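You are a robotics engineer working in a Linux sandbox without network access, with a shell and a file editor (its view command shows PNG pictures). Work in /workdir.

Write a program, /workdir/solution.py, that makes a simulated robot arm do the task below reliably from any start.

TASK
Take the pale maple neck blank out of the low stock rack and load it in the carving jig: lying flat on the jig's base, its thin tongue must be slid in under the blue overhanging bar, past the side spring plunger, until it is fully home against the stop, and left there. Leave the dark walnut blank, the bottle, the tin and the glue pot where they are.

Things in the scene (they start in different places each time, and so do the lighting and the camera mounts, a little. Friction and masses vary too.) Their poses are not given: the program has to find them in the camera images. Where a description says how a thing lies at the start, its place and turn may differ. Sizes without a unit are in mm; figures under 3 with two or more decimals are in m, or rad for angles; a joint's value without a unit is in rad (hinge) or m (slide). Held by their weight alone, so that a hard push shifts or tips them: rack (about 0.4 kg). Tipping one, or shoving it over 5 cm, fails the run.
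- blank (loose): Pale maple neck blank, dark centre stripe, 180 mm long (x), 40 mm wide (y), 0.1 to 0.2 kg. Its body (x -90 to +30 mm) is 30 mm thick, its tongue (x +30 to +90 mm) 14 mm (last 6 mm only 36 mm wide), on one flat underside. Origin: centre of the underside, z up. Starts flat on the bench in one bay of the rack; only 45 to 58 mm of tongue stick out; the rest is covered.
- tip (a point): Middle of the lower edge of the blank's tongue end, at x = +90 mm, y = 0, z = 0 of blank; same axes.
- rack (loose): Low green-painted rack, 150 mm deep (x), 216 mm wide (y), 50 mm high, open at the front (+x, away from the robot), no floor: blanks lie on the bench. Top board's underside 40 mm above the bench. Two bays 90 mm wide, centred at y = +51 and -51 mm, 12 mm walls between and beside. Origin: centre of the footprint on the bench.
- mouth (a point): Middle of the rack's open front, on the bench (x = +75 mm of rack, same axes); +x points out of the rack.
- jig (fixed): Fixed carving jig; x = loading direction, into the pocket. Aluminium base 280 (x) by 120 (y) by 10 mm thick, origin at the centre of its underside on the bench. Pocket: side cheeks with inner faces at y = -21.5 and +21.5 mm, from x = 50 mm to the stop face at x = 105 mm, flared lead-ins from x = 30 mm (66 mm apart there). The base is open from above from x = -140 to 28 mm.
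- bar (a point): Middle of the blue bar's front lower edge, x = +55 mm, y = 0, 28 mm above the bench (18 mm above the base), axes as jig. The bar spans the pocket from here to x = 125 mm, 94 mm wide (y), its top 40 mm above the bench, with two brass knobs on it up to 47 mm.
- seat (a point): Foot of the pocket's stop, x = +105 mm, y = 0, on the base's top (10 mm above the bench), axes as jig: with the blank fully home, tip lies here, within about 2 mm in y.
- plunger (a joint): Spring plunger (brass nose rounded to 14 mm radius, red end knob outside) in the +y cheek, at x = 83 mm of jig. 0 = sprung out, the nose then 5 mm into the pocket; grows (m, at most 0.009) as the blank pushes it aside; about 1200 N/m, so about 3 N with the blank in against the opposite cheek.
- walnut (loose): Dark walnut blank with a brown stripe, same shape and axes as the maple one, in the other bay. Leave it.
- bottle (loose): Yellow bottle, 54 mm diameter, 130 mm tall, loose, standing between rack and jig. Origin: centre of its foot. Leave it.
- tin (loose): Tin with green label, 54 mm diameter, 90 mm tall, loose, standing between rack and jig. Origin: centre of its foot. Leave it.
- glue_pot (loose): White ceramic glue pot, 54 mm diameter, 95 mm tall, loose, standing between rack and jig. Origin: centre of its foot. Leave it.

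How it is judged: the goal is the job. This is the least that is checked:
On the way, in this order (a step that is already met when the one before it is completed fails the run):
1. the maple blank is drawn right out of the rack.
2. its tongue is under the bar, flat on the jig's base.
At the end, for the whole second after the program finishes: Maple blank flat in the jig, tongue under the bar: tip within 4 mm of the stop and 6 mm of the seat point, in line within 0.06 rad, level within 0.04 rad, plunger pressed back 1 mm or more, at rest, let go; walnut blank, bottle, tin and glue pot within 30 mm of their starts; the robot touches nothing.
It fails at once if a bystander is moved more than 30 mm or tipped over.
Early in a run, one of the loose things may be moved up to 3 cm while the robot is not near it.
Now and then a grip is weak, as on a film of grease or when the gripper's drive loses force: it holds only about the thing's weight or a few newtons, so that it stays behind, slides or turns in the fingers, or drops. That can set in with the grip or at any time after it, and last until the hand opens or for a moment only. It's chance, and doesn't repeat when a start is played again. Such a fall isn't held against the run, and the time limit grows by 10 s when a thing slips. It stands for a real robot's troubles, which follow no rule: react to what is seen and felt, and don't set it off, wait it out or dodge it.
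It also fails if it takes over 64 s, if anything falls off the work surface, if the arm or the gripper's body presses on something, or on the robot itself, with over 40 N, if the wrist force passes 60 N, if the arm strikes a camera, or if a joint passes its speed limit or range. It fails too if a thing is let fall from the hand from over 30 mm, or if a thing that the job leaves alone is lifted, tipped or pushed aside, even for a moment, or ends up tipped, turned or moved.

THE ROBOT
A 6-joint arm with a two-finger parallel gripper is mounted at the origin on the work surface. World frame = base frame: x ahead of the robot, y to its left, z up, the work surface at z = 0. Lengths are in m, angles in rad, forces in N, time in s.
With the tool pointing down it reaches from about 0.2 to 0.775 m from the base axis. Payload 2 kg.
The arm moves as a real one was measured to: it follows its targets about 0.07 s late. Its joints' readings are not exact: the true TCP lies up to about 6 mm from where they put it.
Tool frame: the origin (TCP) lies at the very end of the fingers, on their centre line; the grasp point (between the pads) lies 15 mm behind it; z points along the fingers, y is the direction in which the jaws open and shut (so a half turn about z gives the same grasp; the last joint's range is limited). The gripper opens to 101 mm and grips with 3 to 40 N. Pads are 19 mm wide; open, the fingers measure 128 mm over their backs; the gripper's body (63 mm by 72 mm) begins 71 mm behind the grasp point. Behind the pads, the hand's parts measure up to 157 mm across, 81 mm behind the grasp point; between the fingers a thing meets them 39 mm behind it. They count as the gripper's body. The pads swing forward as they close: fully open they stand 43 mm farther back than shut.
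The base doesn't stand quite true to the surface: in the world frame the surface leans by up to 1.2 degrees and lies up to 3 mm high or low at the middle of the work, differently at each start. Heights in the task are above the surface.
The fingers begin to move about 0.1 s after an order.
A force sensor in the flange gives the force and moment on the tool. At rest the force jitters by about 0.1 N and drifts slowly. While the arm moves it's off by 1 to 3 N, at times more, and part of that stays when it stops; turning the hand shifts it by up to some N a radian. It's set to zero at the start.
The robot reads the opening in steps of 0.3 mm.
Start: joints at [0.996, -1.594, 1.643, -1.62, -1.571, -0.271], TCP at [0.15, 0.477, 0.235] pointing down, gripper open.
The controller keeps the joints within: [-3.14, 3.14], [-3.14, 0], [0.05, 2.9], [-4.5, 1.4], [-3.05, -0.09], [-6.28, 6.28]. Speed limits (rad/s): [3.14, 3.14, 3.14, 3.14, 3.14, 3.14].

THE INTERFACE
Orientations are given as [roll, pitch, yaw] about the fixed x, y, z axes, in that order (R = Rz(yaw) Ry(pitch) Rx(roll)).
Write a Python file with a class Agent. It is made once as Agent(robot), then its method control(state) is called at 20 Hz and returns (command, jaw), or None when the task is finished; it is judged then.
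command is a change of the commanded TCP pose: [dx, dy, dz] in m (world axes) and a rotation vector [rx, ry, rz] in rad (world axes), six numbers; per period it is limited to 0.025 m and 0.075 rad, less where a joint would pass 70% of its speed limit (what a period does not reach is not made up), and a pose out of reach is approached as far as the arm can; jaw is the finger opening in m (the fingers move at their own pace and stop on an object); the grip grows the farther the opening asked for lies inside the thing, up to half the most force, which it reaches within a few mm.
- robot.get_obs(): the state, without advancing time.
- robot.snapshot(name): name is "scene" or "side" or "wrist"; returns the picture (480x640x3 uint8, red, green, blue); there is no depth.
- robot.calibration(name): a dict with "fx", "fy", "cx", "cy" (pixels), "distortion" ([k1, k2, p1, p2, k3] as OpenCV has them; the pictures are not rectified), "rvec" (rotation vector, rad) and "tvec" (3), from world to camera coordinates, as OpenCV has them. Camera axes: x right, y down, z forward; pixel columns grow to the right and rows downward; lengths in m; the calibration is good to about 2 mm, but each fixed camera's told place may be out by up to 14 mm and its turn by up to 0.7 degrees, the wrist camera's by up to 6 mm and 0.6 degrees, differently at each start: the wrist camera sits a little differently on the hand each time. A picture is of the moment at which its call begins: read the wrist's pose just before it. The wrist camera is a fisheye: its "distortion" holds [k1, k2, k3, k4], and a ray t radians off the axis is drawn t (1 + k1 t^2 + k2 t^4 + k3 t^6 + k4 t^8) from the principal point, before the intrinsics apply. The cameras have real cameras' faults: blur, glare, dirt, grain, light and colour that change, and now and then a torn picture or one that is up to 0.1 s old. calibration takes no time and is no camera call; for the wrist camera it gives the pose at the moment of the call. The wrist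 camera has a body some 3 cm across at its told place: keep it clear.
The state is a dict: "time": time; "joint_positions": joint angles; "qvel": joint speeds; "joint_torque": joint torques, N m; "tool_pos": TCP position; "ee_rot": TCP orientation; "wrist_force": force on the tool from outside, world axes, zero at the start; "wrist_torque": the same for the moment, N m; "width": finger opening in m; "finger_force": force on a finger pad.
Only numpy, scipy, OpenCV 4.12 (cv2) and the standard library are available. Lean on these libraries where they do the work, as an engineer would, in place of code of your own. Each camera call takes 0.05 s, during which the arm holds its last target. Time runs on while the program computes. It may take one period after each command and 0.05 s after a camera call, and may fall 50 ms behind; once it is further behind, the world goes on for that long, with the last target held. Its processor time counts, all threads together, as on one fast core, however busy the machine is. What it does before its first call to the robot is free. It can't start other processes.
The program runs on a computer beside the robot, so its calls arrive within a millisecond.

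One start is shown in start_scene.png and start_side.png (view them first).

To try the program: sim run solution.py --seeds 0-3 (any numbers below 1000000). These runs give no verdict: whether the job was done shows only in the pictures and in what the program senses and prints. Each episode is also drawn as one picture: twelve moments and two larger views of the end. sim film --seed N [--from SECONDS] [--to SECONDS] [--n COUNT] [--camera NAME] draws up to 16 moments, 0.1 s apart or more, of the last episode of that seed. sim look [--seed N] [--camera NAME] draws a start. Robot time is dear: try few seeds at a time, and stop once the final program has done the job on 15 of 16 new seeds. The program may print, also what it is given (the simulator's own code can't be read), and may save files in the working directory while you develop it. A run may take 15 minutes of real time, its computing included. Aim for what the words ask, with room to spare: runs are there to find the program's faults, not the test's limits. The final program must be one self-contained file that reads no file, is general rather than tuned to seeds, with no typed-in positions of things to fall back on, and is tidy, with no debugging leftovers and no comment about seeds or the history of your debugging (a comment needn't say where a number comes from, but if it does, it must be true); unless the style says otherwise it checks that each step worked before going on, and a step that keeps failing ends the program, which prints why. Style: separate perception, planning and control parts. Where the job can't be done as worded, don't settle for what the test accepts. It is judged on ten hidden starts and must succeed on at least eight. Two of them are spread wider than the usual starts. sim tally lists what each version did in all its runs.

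View /workdir/start_scene.png

View /workdir/start_side.png

```bash
cd /workdir; ls -la; sim --help; sim run --help; sim look --help; sim film --help; nproc; python3 -V; pip list 2>/dev/null
```

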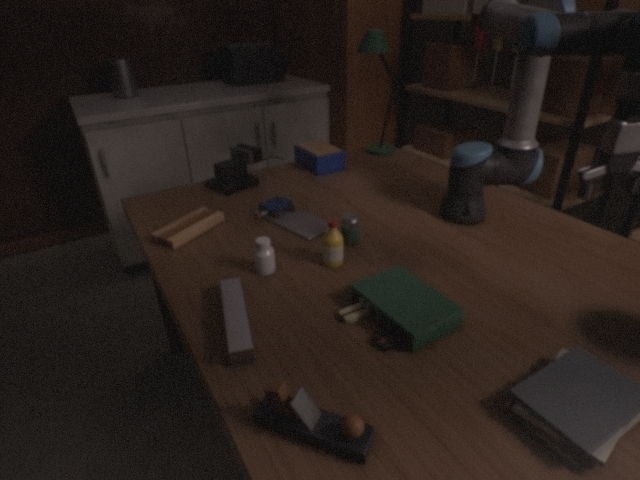

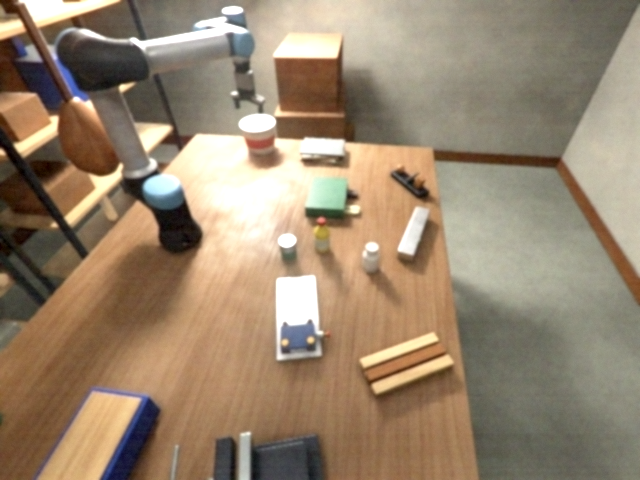

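```text
total 868
drwxr-xr-x  3 agent agent   4096 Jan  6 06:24 .
drwxr-xr-x 23 root  root    4096 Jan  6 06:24 ..
drwxr-xr-x  2 agent agent   4096 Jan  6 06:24 pics
-rw-r--r--  1 agent agent 459085 Jan  1  1970 start_scene.png
-rw-r--r--  1 agent agent 411065 Jan  1  1970 start_side.png
usage: sim [-h] {run,look,film,tally} ...

positional arguments:
  {run,look,film,tally}

options:
  -h, --help            show this help message and exit
usage: sim run [-h] [--seeds SEEDS] [--film] program

positional arguments:
  program

options:
  -h, --help     show this help message and exit
  --seeds SEEDS
  --film
usage: sim look [-h] [--seed SEED] [--camera CAMERA]

options:
  -h, --help       show this help message and exit
  --seed SEED
  --camera CAMERA
usage: sim film [-h] [--seed SEED] [--from START] [--to STOP] [--n N]
                [--camera CAMERA]

options:
  -h, --help       show this help message and exit
  --seed SEED
  --from START
  --to STOP
  --n N
  --camera CAMERA
4
Python 3.13.15
```

```bash
cd /workdir; for s in 1 2 3; do sim look --seed $s; done; sim look --seed 1 --camera wrist; ls pics; sim tally
```

```text
picture: /workdir/pics/look_1.png
picture: /workdir/pics/look_2.png
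picture: /workdir/pics/look_3.png
picture: /workdir/pics/look_4.png
look_1.png
look_2.png
look_3.png
look_4.png
no runs yet
```

View /workdir/pics/look_1.png

View /workdir/pics/look_2.png

View /workdir/pics/look_3.png

View /workdir/pics/look_4.png

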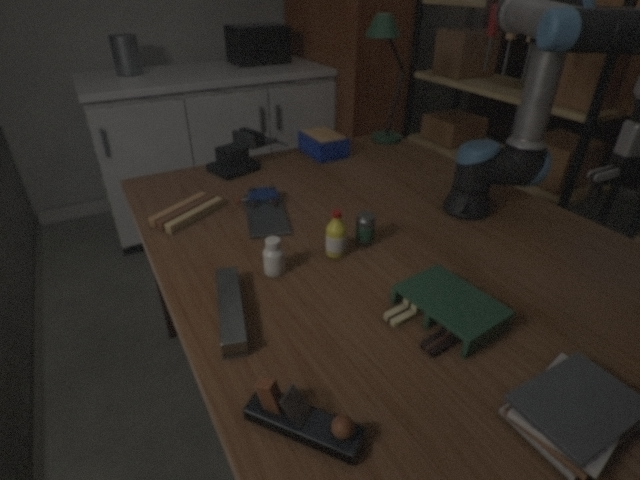

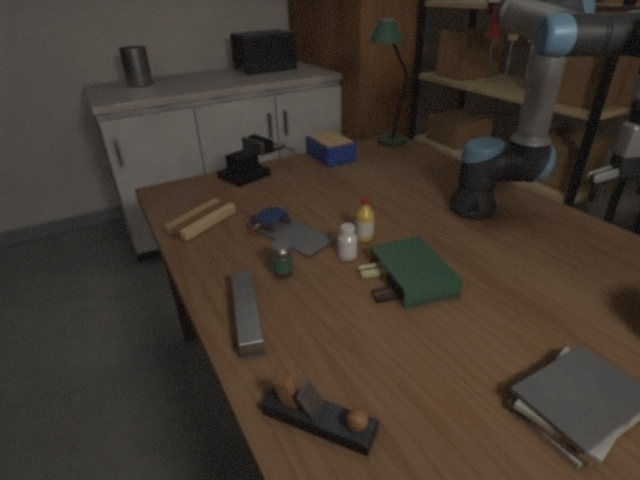

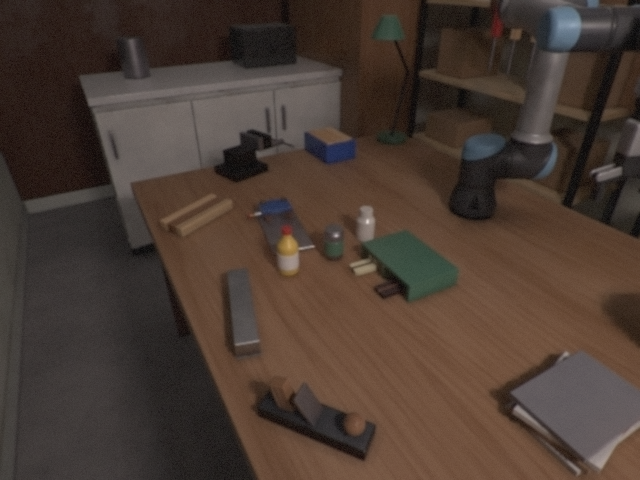

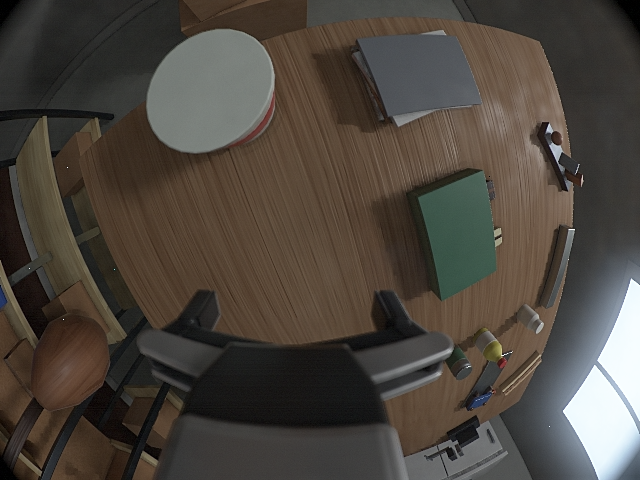

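```bash
mkdir -p /workdir/dev/data; cd /workdir; cat > dev/probe1.py <<'E'
import numpy as np, pickle, time, os
from scipy.spatial.transform import Rotation as Ro
class Agent:
    def __init__(s, robot):
        s.r=robot; s.log=[]; s.g=s.run()
    def shot(s,n):
        st=s.r.get_obs(); c=s.r.calibration(n); im=s.r.snapshot(n); s.log.append((n,st,c,im))
    def move(s,p,R,T,jaw=0.101):
        p0,R0=s.p.copy(),s.R; n=int(T*20); rv=(R*R0.inv()).as_rotvec(); u0=0
        for i in range(1,n+1):
            t=i/n; u=t*t*(3-2*t)
            yield np.r_[(p-p0)*(u-u0),rv*(u-u0)],jaw; u0=u
        s.p,s.R=np.array(p),R
        for i in range(5): yield np.zeros(6),jaw
        st=s.r.get_obs(); print(st['time'],st['tool_pos']-p,st['wrist_force'],st['width'],st['joint_positions'])
    def run(s):
        st=s.r.get_obs(); print(st)
        s.p=np.array(st['tool_pos']); s.R=Ro.from_euler('xyz',st['ee_rot'])
        for n in ('scene','side','wrist'):
            s.shot(n); print(n,s.log[-1][2])
        c=s.log[-1][2]; Rc=Ro.from_rotvec(c['rvec']); C=-Rc.inv().apply(c['tvec'])
        print('cam in tool',s.R.inv().apply(C-s.p),(s.R.inv()*Rc.inv()).as_matrix()); print(s.R.as_matrix())
        R1=Ro.from_euler('z',-np.pi/2)*s.R
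        yield from s.move(np.array([.45,.25,.24]),R1,1.5); s.shot('wrist')
        yield from s.move(np.array([.42,0,.24]),R1,1.,0.06); s.shot('wrist')
        R2=Ro.from_euler('z',-np.pi)*s.R
        yield from s.move(np.array([.45,-.15,.22]),R2,1.5,0.0); s.shot('wrist')
        k=len(os.listdir('/workdir/dev/data'))
        pickle.dump(s.log,open(f'/workdir/dev/data/p1_{time.time_ns()%10**12}_{np.random.default_rng().integers(1000)}.pk','wb'))
    def control(s,st): return next(s.g,None)
E
sim run dev/probe1.py --seeds 0-2; ls dev/data pics
```

```text
seed 0: ran (6.35 s)
  peaks (forces smoothed over 0.04 s; joint_speed as a share of its limit): {'wrist_N': 1.44, 'joint_speed': 0.43}
  printed:
    {'time': 0.0, 'joint_positions': array([ 0.995688, -1.5939  ,  1.643424, -1.6203  , -1.5708  , -0.27132 ]), 'qvel': array([ 0.00108785, -0.00061982, -0.00265506, -0.00022973, -0.00186975,
            0.00015797]), 'joint_torque': array([ 5.54219940e-03, -2.16952483e+01, -2.25121811e+01, -2.40109693e+00,
           -1.10219352e-02,  1.71035342e-03]), 'tool_pos': array([0.14956312, 0.47709124, 0.23498207]), 'ee_rot': array([-3.14159074e+00,  2.05676309e-05,  1.26700800e+00]), 'wrist_force': array([0., 0., 0.]), 'wrist_torque': array([-6.89360063e-05, -9.69951632e-04,  5.86733829e-04]), 'finger_force': 0.0, 'width': 0.100804}
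    scene {'fx': 429.8, 'fy': 429.6, 'cx': 320.5, 'cy': 239.9, 'distortion': array([-0.028 ,  0.0185,  0.    ,  0.    ,  0.    ]), 'rvec': array([ 0.61827543,  2.48369184, -1.33943426]), 'tvec': array([ 0.47442907, -0.08852592,  1.42764451])}
    side {'fx': 348.1066666666666, 'fy': 348.1066666666666, 'cx': 328.3533333333333, 'cy': 240.67333333333332, 'distortion': array([0., 0., 0., 0., 0.]), 'rvec': array([ 2.304155  ,  0.16915488, -0.07129733]), 'tvec': array([-0.54329167, -0.03410239,  1.2470741 ])}
    wrist {'fx': 246.508, 'fy': 246.572, 'cx': 308.144, 'cy': 253.012, 'distortion': array([-0.02361,  0.00321, -0.00162, -0.00013]), 'rvec': array([-2.72635785,  0.41573614,  0.08205079]), 'tvec': array([-0.00569085,  0.3867597 ,  0.5990455 ])}
    cam in tool [ 0.08427797  0.00523662 -0.17376891] [[ 1.06425746e-03 -9.26037012e-01 -3.77431211e-01]
     [ 9.99999351e-01  1.13884561e-03  2.55505858e-05]
     [ 4.06175089e-04 -3.77430993e-01  9.26037624e-01]]
    [[ 2.99137204e-01  9.54210109e-01 -7.97395700e-06]
     [ 9.54210109e-01 -2.99137204e-01 -1.90548429e-05]
     [-2.05676309e-05 -1.90881796e-06 -1.00000000e+00]]
    1.9 [ 1.65815189e-05 -1.80498408e-05 -1.63489312e-05] [ 7.03438912 -9.66086135 -0.8535813 ] 0.100804 [ 0.24372  -1.55826   1.595208 -1.607688 -1.5708    0.532608]
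    3.2 [ 9.17282435e-07 -3.08032416e-05  4.23971423e-06] [ 7.6341838  -9.83683996 -0.77119243] 0.059972 [-0.324804 -1.79364   1.803816 -1.580964 -1.570788 -0.035856]
    5.0 [-3.43864008e-06  6.49403458e-08  2.25551372e-06] [ -7.11963629 -16.08393098  -0.61469086] -0.0 [-0.608148 -1.65462   1.73892  -1.655076 -1.5708    1.63602 ]
seed 1: ran (6.35 s)
  peaks (forces smoothed over 0.04 s; joint_speed as a share of its limit): {'wrist_N': 1.46, 'joint_speed': 0.43}
  printed:
    {'time': 0.0, 'joint_positions': array([ 0.9957  , -1.5939  ,  1.6434  , -1.620312, -1.5708  , -0.271296]), 'qvel': array([-0.00028024,  0.00049068, -0.0011639 , -0.00065169,  0.00249545,
            0.00197797]), 'joint_torque': array([-4.50266441e-01, -2.08965282e+01, -2.25562709e+01, -2.43256993e+00,
           -1.83717316e-02,  3.90534350e-03]), 'tool_pos': array([0.14956418, 0.4771035 , 0.23499507]), 'ee_rot': array([ 3.14158491e+00, -1.41156018e-05,  1.26699600e+00]), 'wrist_force': array([0., 0., 0.]), 'wrist_torque': array([0.01124229, 0.00749443, 0.00423622]), 'finger_force': 0.0, 'width': 0.100804}
    scene {'fx': 429.8, 'fy': 429.6, 'cx': 320.5, 'cy': 239.9, 'distortion': array([-0.028 ,  0.0185,  0.    ,  0.    ,  0.    ]), 'rvec': array([ 0.62383719,  2.44998292, -1.3703428 ]), 'tvec': array([ 0.48151684, -0.10113161,  1.39803201])}
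    side {'fx': 348.1066666666666, 'fy': 348.1066666666666, 'cx': 328.3533333333333, 'cy': 240.67333333333332, 'distortion': array([0., 0., 0., 0., 0.]), 'rvec': array([ 2.33564081,  0.11781887, -0.10616261]), 'tvec': array([-0.54815158, -0.00949406,  1.25068756])}
    wrist {'fx': 246.508, 'fy': 246.572, 'cx': 308.144, 'cy': 253.012, 'distortion': array([-0.02361,  0.00321, -0.00162, -0.00013]), 'rvec': array([-2.72635803,  0.41573608,  0.0820507 ]), 'tvec': array([-0.00569188,  0.38675969,  0.5990454 ])}
    cam in tool [ 0.08427193  0.00524092 -0.17375295] [[ 1.07630986e-03 -9.26023971e-01 -3.77463172e-01]
     [ 9.99999334e-01  1.15365037e-03  2.11974263e-05]
     [ 4.15831202e-04 -3.77462943e-01  9.26024597e-01]]
    [[ 2.99148655e-01  9.54206520e-01  1.16072342e-05]
     [ 9.54206520e-01 -2.99148655e-01  1.11540983e-05]
     [ 1.41156018e-05  7.73896500e-06 -1.00000000e+00]]
    1.9 [ 1.63858004e-05 -2.42446124e-05 -1.25578659e-05] [-8.63640206  1.45306548 -0.09239009] 0.100804 [ 0.243708 -1.558296  1.595244 -1.607724 -1.5708    0.532596]
    3.2 [-4.76432506e-06 -4.40103470e-05 -1.51841010e-06] [-7.9457043   2.27163151  0.36108178] 0.059972 [-0.32484  -1.793664  1.803852 -1.580988 -1.570788 -0.035868]
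    5.0 [ 5.10099540e-06 -1.43103362e-05  5.85549510e-06] [-5.01760325 11.28336942  0.66287932] -0.0 [-0.608172 -1.65462   1.73892  -1.655112 -1.570788  1.635984]
seed 2: ran (6.35 s)
  peaks (forces smoothed over 0.04 s; joint_speed as a share of its limit): {'wrist_N': 1.45, 'joint_speed': 0.43}
  printed:
    {'time': 0.0, 'joint_positions': array([ 0.995712, -1.593888,  1.643412, -1.6203  , -1.570812, -0.271284]), 'qvel': array([-0.00069047, -0.00069774,  0.00127965,  0.00072324,  0.00111595,
           -0.0017322 ]), 'joint_torque': array([ 1.15723996e-01, -2.18885415e+01, -2.25001562e+01, -2.39353768e+00,
           -7.49698095e-03, -3.12484621e-03]), 'tool_pos': array([0.14955781, 0.47709693, 0.23498219]), 'ee_rot': array([3.1415830e+00, 2.3783324e-05, 1.2669960e+00]), 'wrist_force': array([0., 0., 0.]), 'wrist_torque': array([-0.00017258,  0.00163326,  0.00123163]), 'finger_force': 0.0, 'width': 0.100804}
    scene {'fx': 429.8, 'fy': 429.6, 'cx': 320.5, 'cy': 239.9, 'distortion': array([-0.028 ,  0.0185,  0.    ,  0.    ,  0.    ]), 'rvec': array([ 0.65679484,  2.48561019, -1.36847013]), 'tvec': array([ 0.49223984, -0.1211732 ,  1.42606974])}
    side {'fx': 348.1066666666666, 'fy': 348.1066666666666, 'cx': 328.3533333333333, 'cy': 240.67333333333332, 'distortion': array([0., 0., 0., 0., 0.]), 'rvec': array([ 2.34297365,  0.16419103, -0.04147362]), 'tvec': array([-0.56894572, -0.04579857,  1.24337838])}
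    wrist {'fx': 246.508, 'fy': 246.572, 'cx': 308.144, 'cy': 253.012, 'distortion': array([-0.02361,  0.00321, -0.00162, -0.00013]), 'rvec': array([-2.72635798,  0.41573627,  0.08205064]), 'tvec': array([-0.00569807,  0.38675928,  0.5990476 ])}
    cam in tool [ 0.08427399  0.00525162 -0.17377119] [[ 1.07619956e-03 -9.26038272e-01 -3.77428086e-01]
     [ 9.99999334e-01  1.15423115e-03  1.94384550e-05]
     [ 4.17638503e-04 -3.77427856e-01  9.26038897e-01]]
    [[ 2.99148655e-01  9.54206520e-01  2.09625760e-06]
     [ 9.54206520e-01 -2.99148654e-01 -2.55819009e-05]
     [-2.37833240e-05  9.65305390e-06 -1.00000000e+00]]
    1.9 [ 1.95812699e-05 -2.34500578e-05 -1.63489312e-05] [-3.75730115 -1.05456828 -0.58662829] 0.100804 [ 0.243708 -1.55826   1.595208 -1.607688 -1.5708    0.532596]
    3.2 [ 5.63021402e-06 -4.24706624e-05  5.36680412e-06] [-2.71145652 -1.41147589 -0.02960263] 0.059972 [-0.324828 -1.793628  1.803804 -1.580964 -1.570788 -0.035856]
    5.0 [ 5.48716927e-08 -9.02028547e-06 -8.23808249e-06] [-2.92772377  2.87742629 -0.15127919] -0.0 [-0.60816  -1.654584  1.738908 -1.655076 -1.5708    1.635996]
seed 0 drawn, picture: /workdir/pics/film_3_0.png
seed 1 drawn, picture: /workdir/pics/film_3_1.png
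seed 2 drawn, picture: /workdir/pics/film_3_2.png
3 run
dev/data:
p1_757769096730_673.pk
p1_758885853324_885.pk
p1_760020866652_481.pk

pics:
film_3_0.png
film_3_1.png
film_3_2.png
look_1.png
look_2.png
look_3.png
look_4.png
```

```bash
cd /workdir; python3 -c "
import pickle,glob,cv2,numpy as np
for k,f in enumerate(sorted(glob.glob('dev/data/p1*'))):
    L=pickle.load(open(f,'rb'))
    ims=[l[3][...,::-1] for l in L]
    cv2.imwrite(f'dev/v{k}.png',np.vstack([np.hstack([ims[1],ims[3]]),np.hstack(ims[4:6])]))
"
```

View /workdir/dev/v0.png

View /workdir/dev/v1.png

View /workdir/dev/v2.png

View /workdir/pics/film_3_0.png

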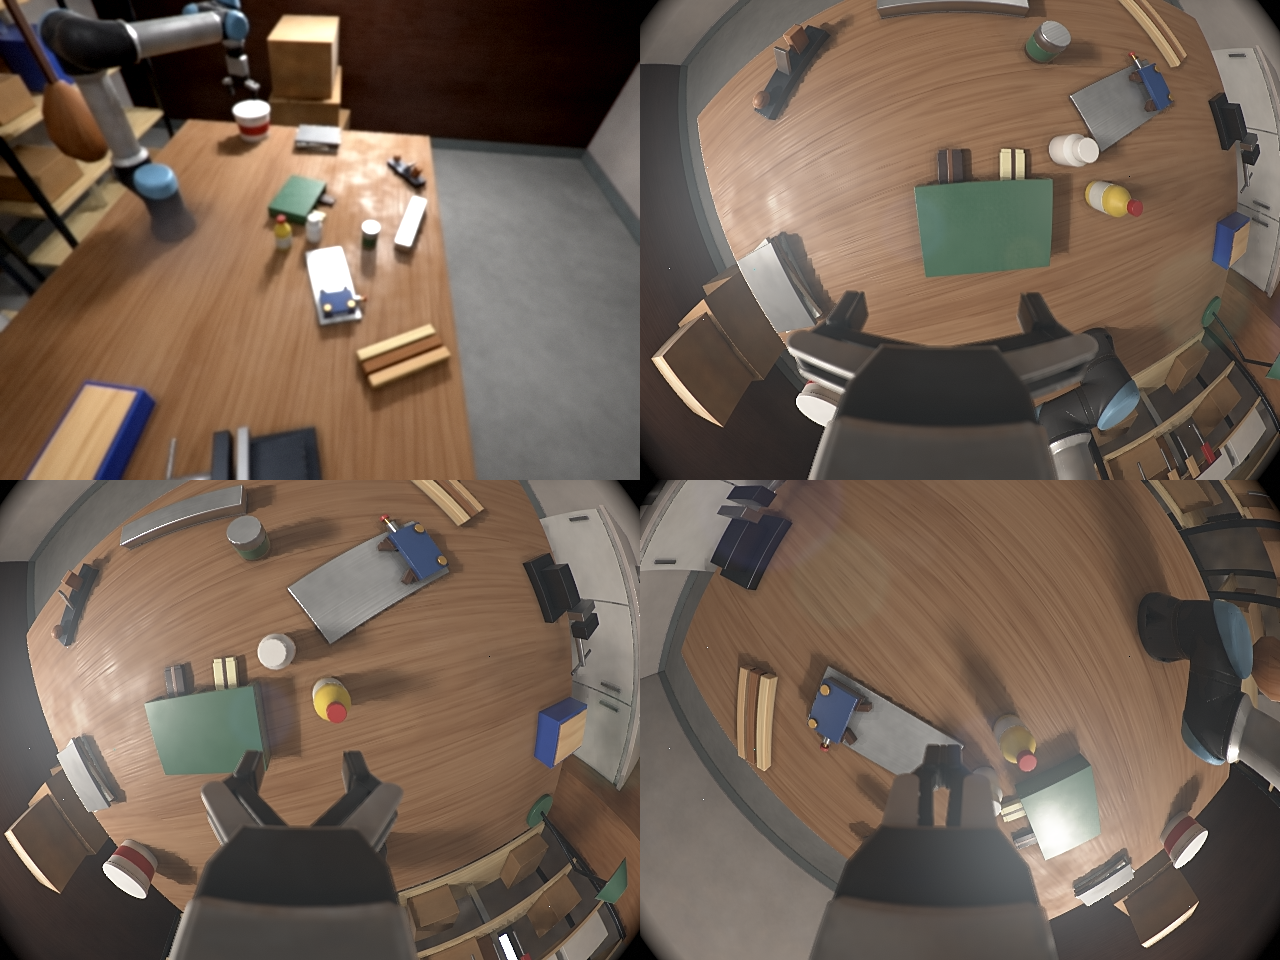

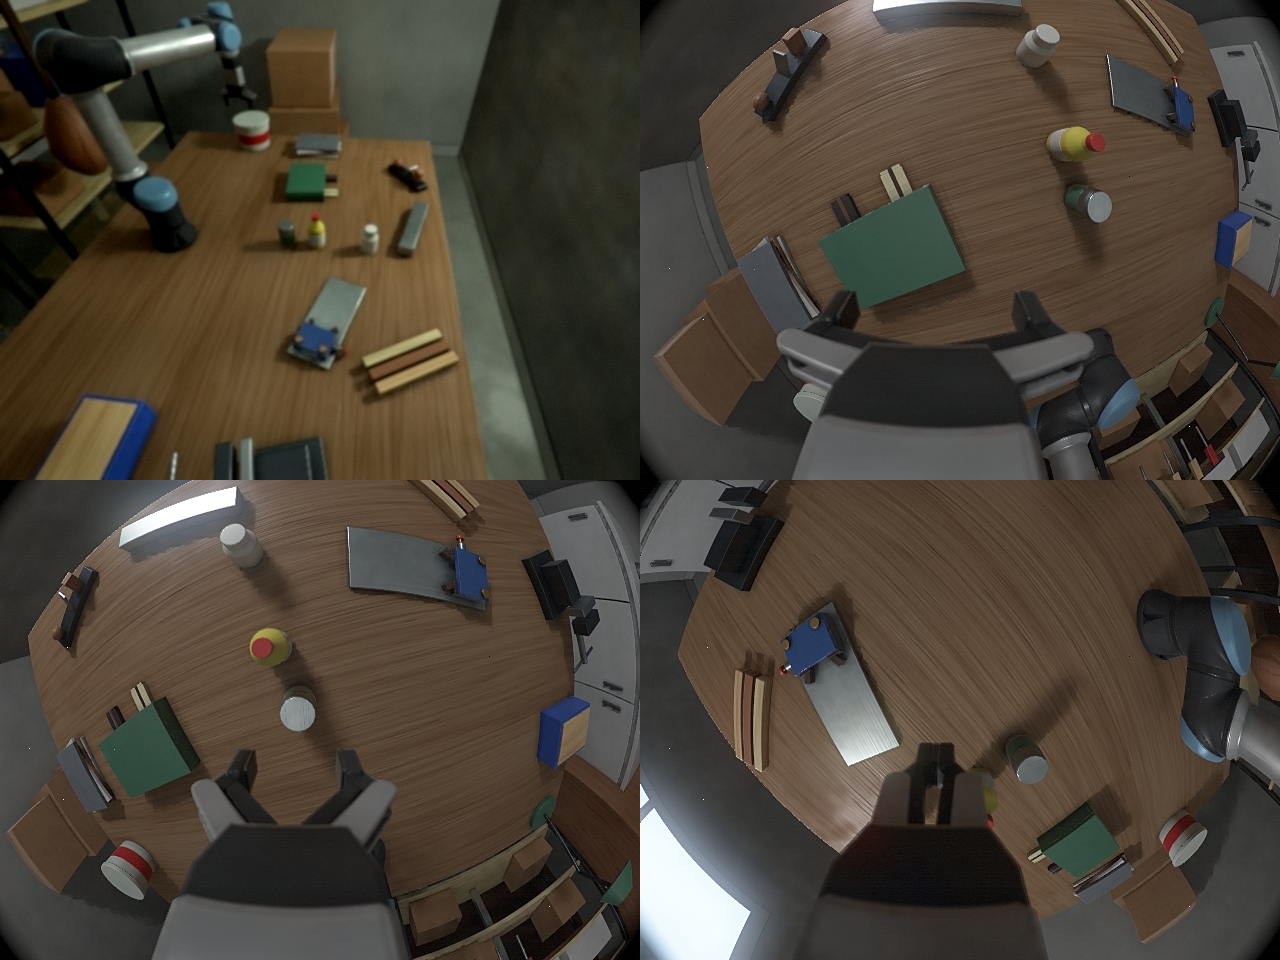

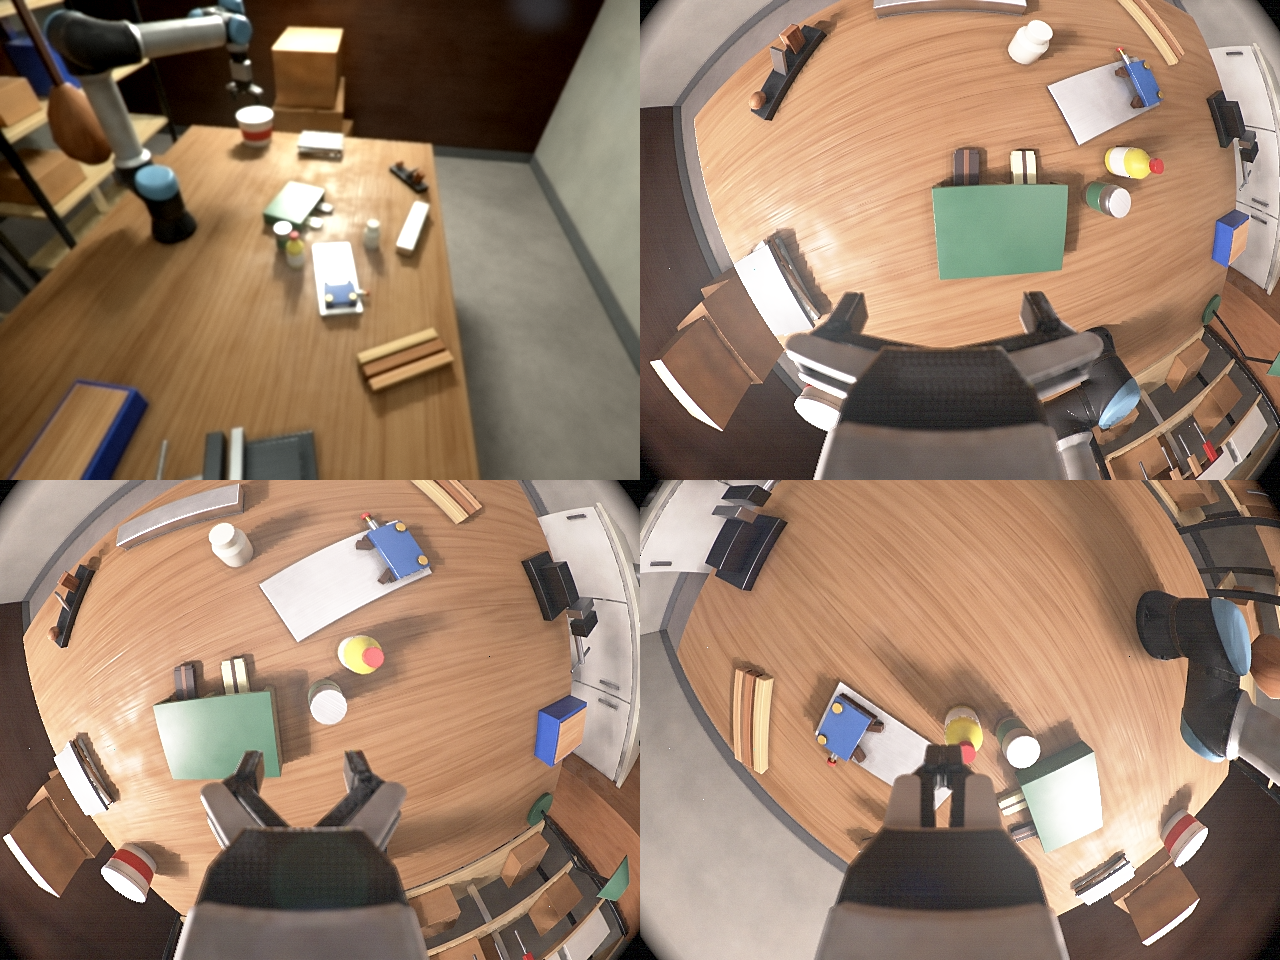

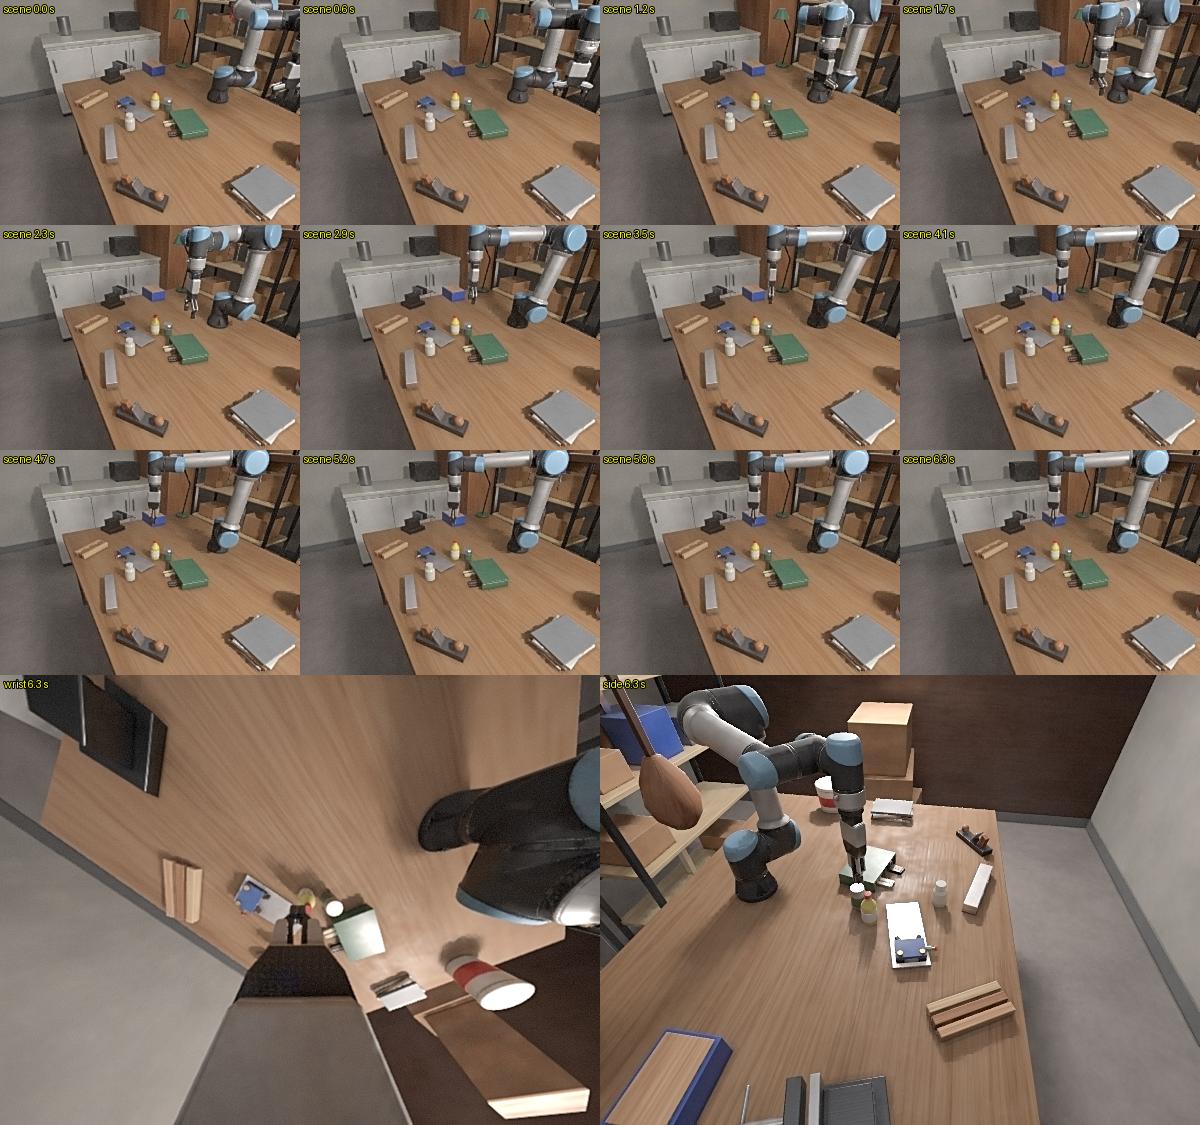

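```bash
cd /workdir; cat > dev/o.py <<'E'
import pickle,glob,cv2,numpy as np
def ortho(c,im,z,x0,y0,w,h,res):
    K=np.array([[c['fx'],0,c['cx']],[0,c['fy'],c['cy']],[0,0,1]]);R=cv2.Rodrigues(c['rvec'])[0]
    H=np.c_[R[:,0]*res,-R[:,1]*res,R@[x0,y0,z]+c['tvec']]
    m1,m2=cv2.fisheye.initUndistortRectifyMap(K,c['distortion'],np.linalg.inv(H),np.eye(3),(w,h),cv2.CV_32FC1)
    return cv2.remap(im,m1,m2,cv2.INTER_LINEAR)
if __name__=='__main__':
  o=[]
  for k,f in enumerate(sorted(glob.glob('dev/data/p1*'))):
    L=pickle.load(open(f,'rb'))
    a=ortho(L[4][2],L[4][3],0.0,0.25,0.5,500,800,0.00125)[...,::-1].copy()
    for x in np.arange(.3,.9,.1): cv2.line(a,(int((x-.25)/.00125),0),(int((x-.25)/.00125),10),(255,255,255))
    for y in np.arange(-.4,.5,.1): cv2.line(a,(0,int((.5-y)/.00125)),(10,int((.5-y)/.00125)),(255,255,255))
    o.append(a)
  cv2.imwrite('dev/a.png',np.hstack(o))
  L=[pickle.load(open(f,'rb')) for f in sorted(glob.glob('dev/data/p1*'))]
  z=lambda im,x,y:cv2.resize(im[y-60:y+60,x-60:x+60,::-1],None,fx=4,fy=4,interpolation=cv2.INTER_CUBIC)
  cv2.imwrite('dev/b.png',np.vstack([np.hstack([z(L[0][3][3],350,170),z(L[1][3][3],240,195),z(L[2][3][3],355,170)]),np.hstack([z(L[0][5][3],205,230),z(L[1][5][3],180,170),z(L[2][5][3],210,245)])]))
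E
python3 dev/o.py
```

View /workdir/dev/a.png

View /workdir/dev/b.png

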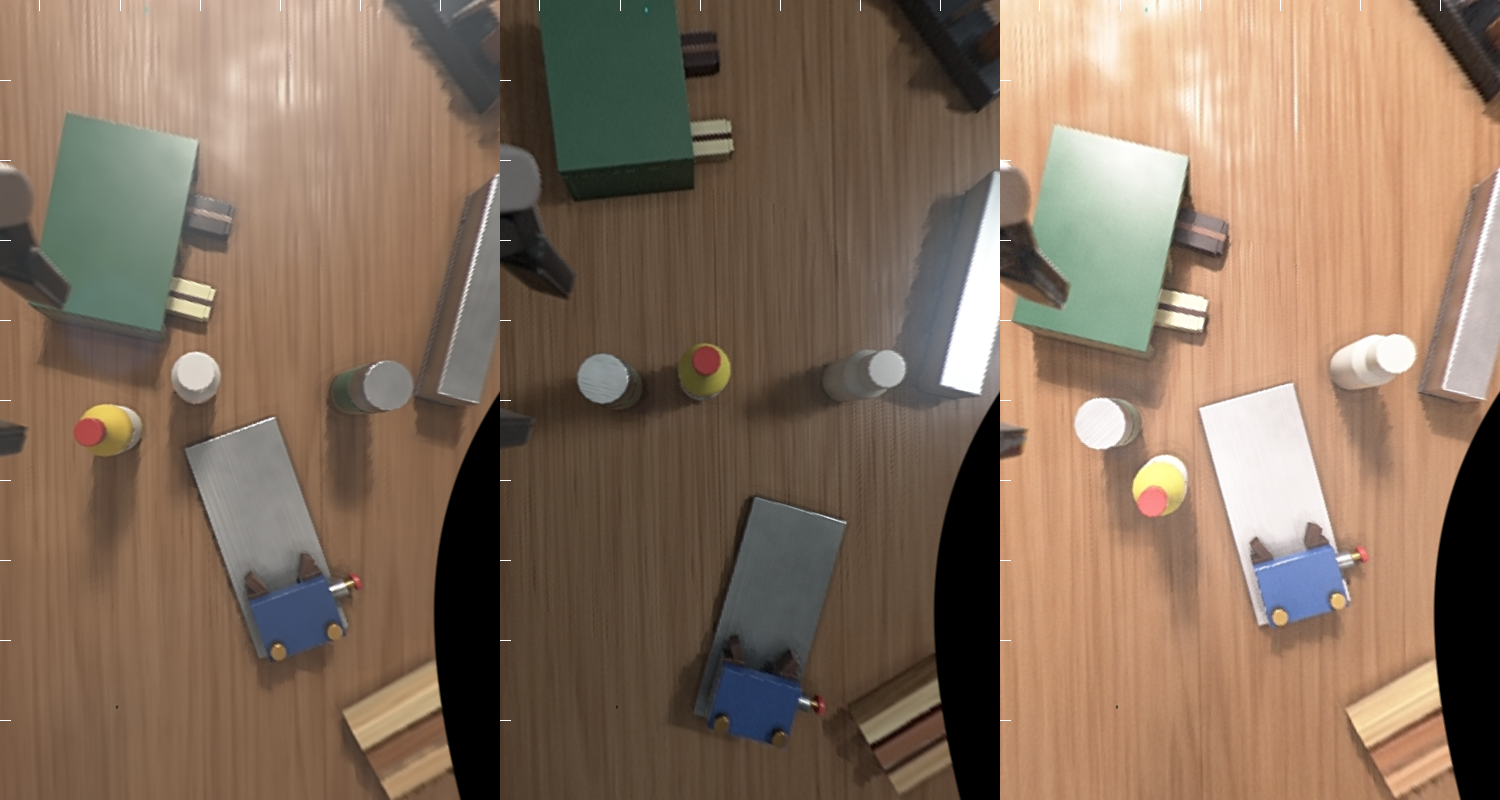

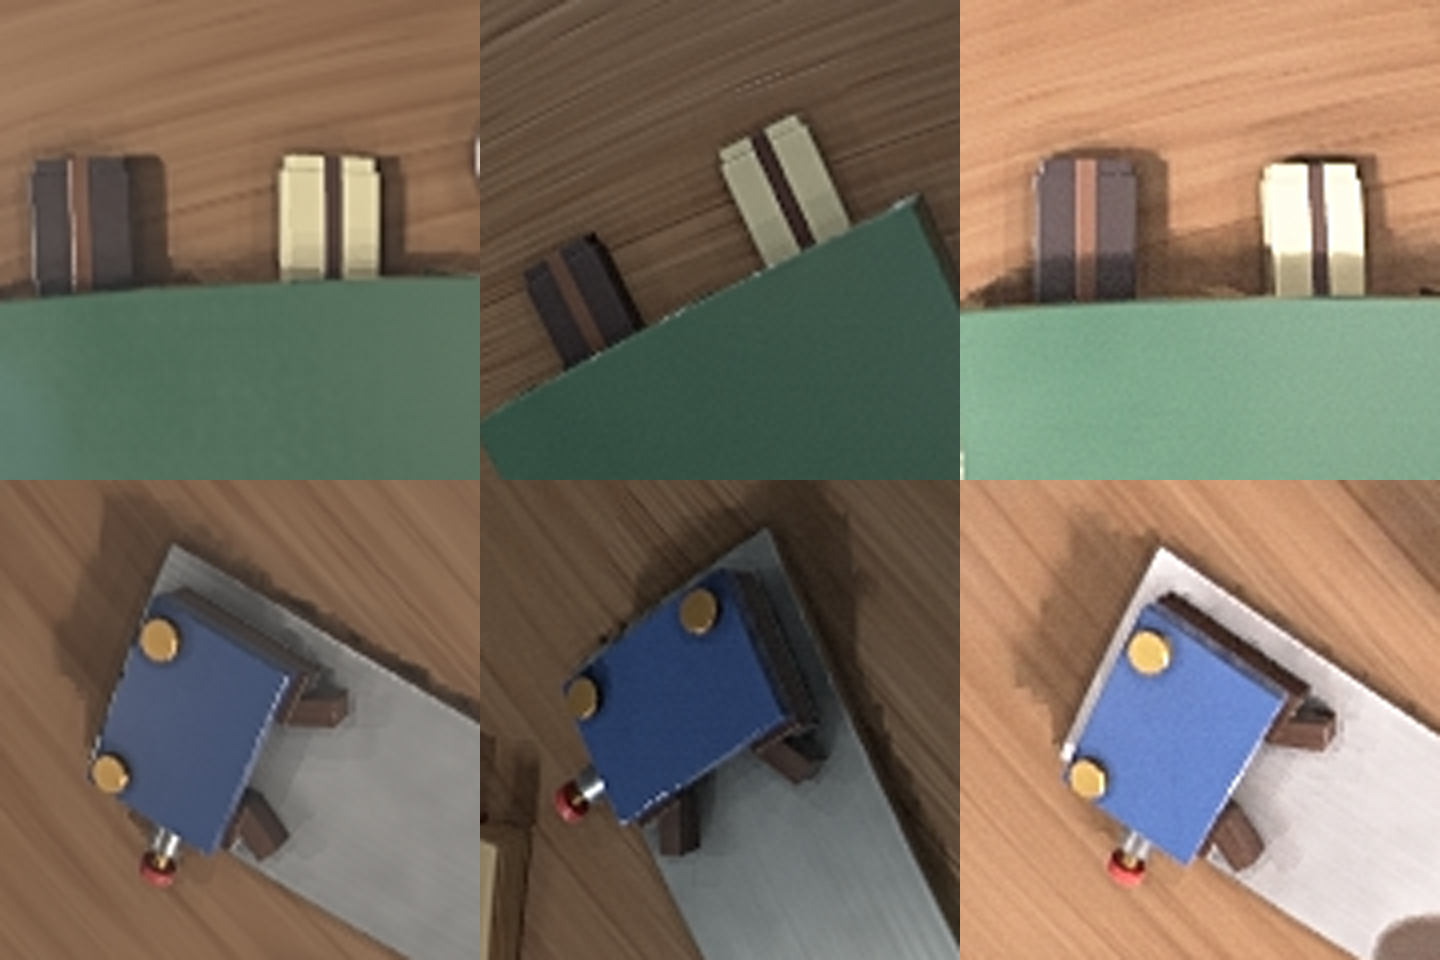

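```bash
cd /workdir; cat > dev/o2.py <<'E'
import sys; sys.path.insert(0,'dev')
from o import *
from scipy.spatial.transform import Rotation as Ro
L=[pickle.load(open(f,'rb')) for f in sorted(glob.glob('dev/data/p1*'))]
out=[]
for k in range(3):
  row=[]
  for i in (4,):
    n,st,c,im=L[k][i]
    K=np.array([[c['fx'],0,c['cx']],[0,c['fy'],c['cy']],[0,0,1]])
    R=Ro.from_euler('xyz',st['ee_rot']);w=st['width']
    a=cv2.resize(im[250:380,180:430,::-1],None,fx=5,fy=5,interpolation=cv2.INTER_CUBIC)
    P=np.array([[x,s*w/2,z] for x in(-.0095,.0095) for s in(-1,1) for z in (-.009,-.039)])
    p=cv2.fisheye.projectPoints((R.apply(P)+st['tool_pos'])[None],c['rvec'],c['tvec'],K,c['distortion'])[0][0]
    for q in p: cv2.circle(a,tuple(np.int32((q-[180,250]+.5)*5)),2,(0,255,0),-1)
    row.append(a)
  out.append(np.hstack(row))
cv2.imwrite('dev/a.png',np.vstack([o[:420] for o in out]))
n,st,c,im=L[1][4]
t=[ortho(c,im,z,x-.06,y+.06,480,480,.00025)[...,::-1] for z,x,y in((.09,.405,.02),(.13,.505,.035),(.095,.68,.03))]
n,st,c,im=L[0][5]
t2=[ortho(c,im,z,x-.08,y+.08,480,480,.00033333)[...,::-1] for z,x,y in((.04,.61,-.24),(.047,.61,-.24))]
n,st,c,im=L[0][3]
t2.append(ortho(c,im,.014,.49-.06,.13+.06,480,480,.00025)[...,::-1])
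cv2.imwrite('dev/b.png',np.vstack([np.hstack(t),np.hstack(t2)]))
E
python3 dev/o2.py
```

View /workdir/dev/a.png

View /workdir/dev/b.png

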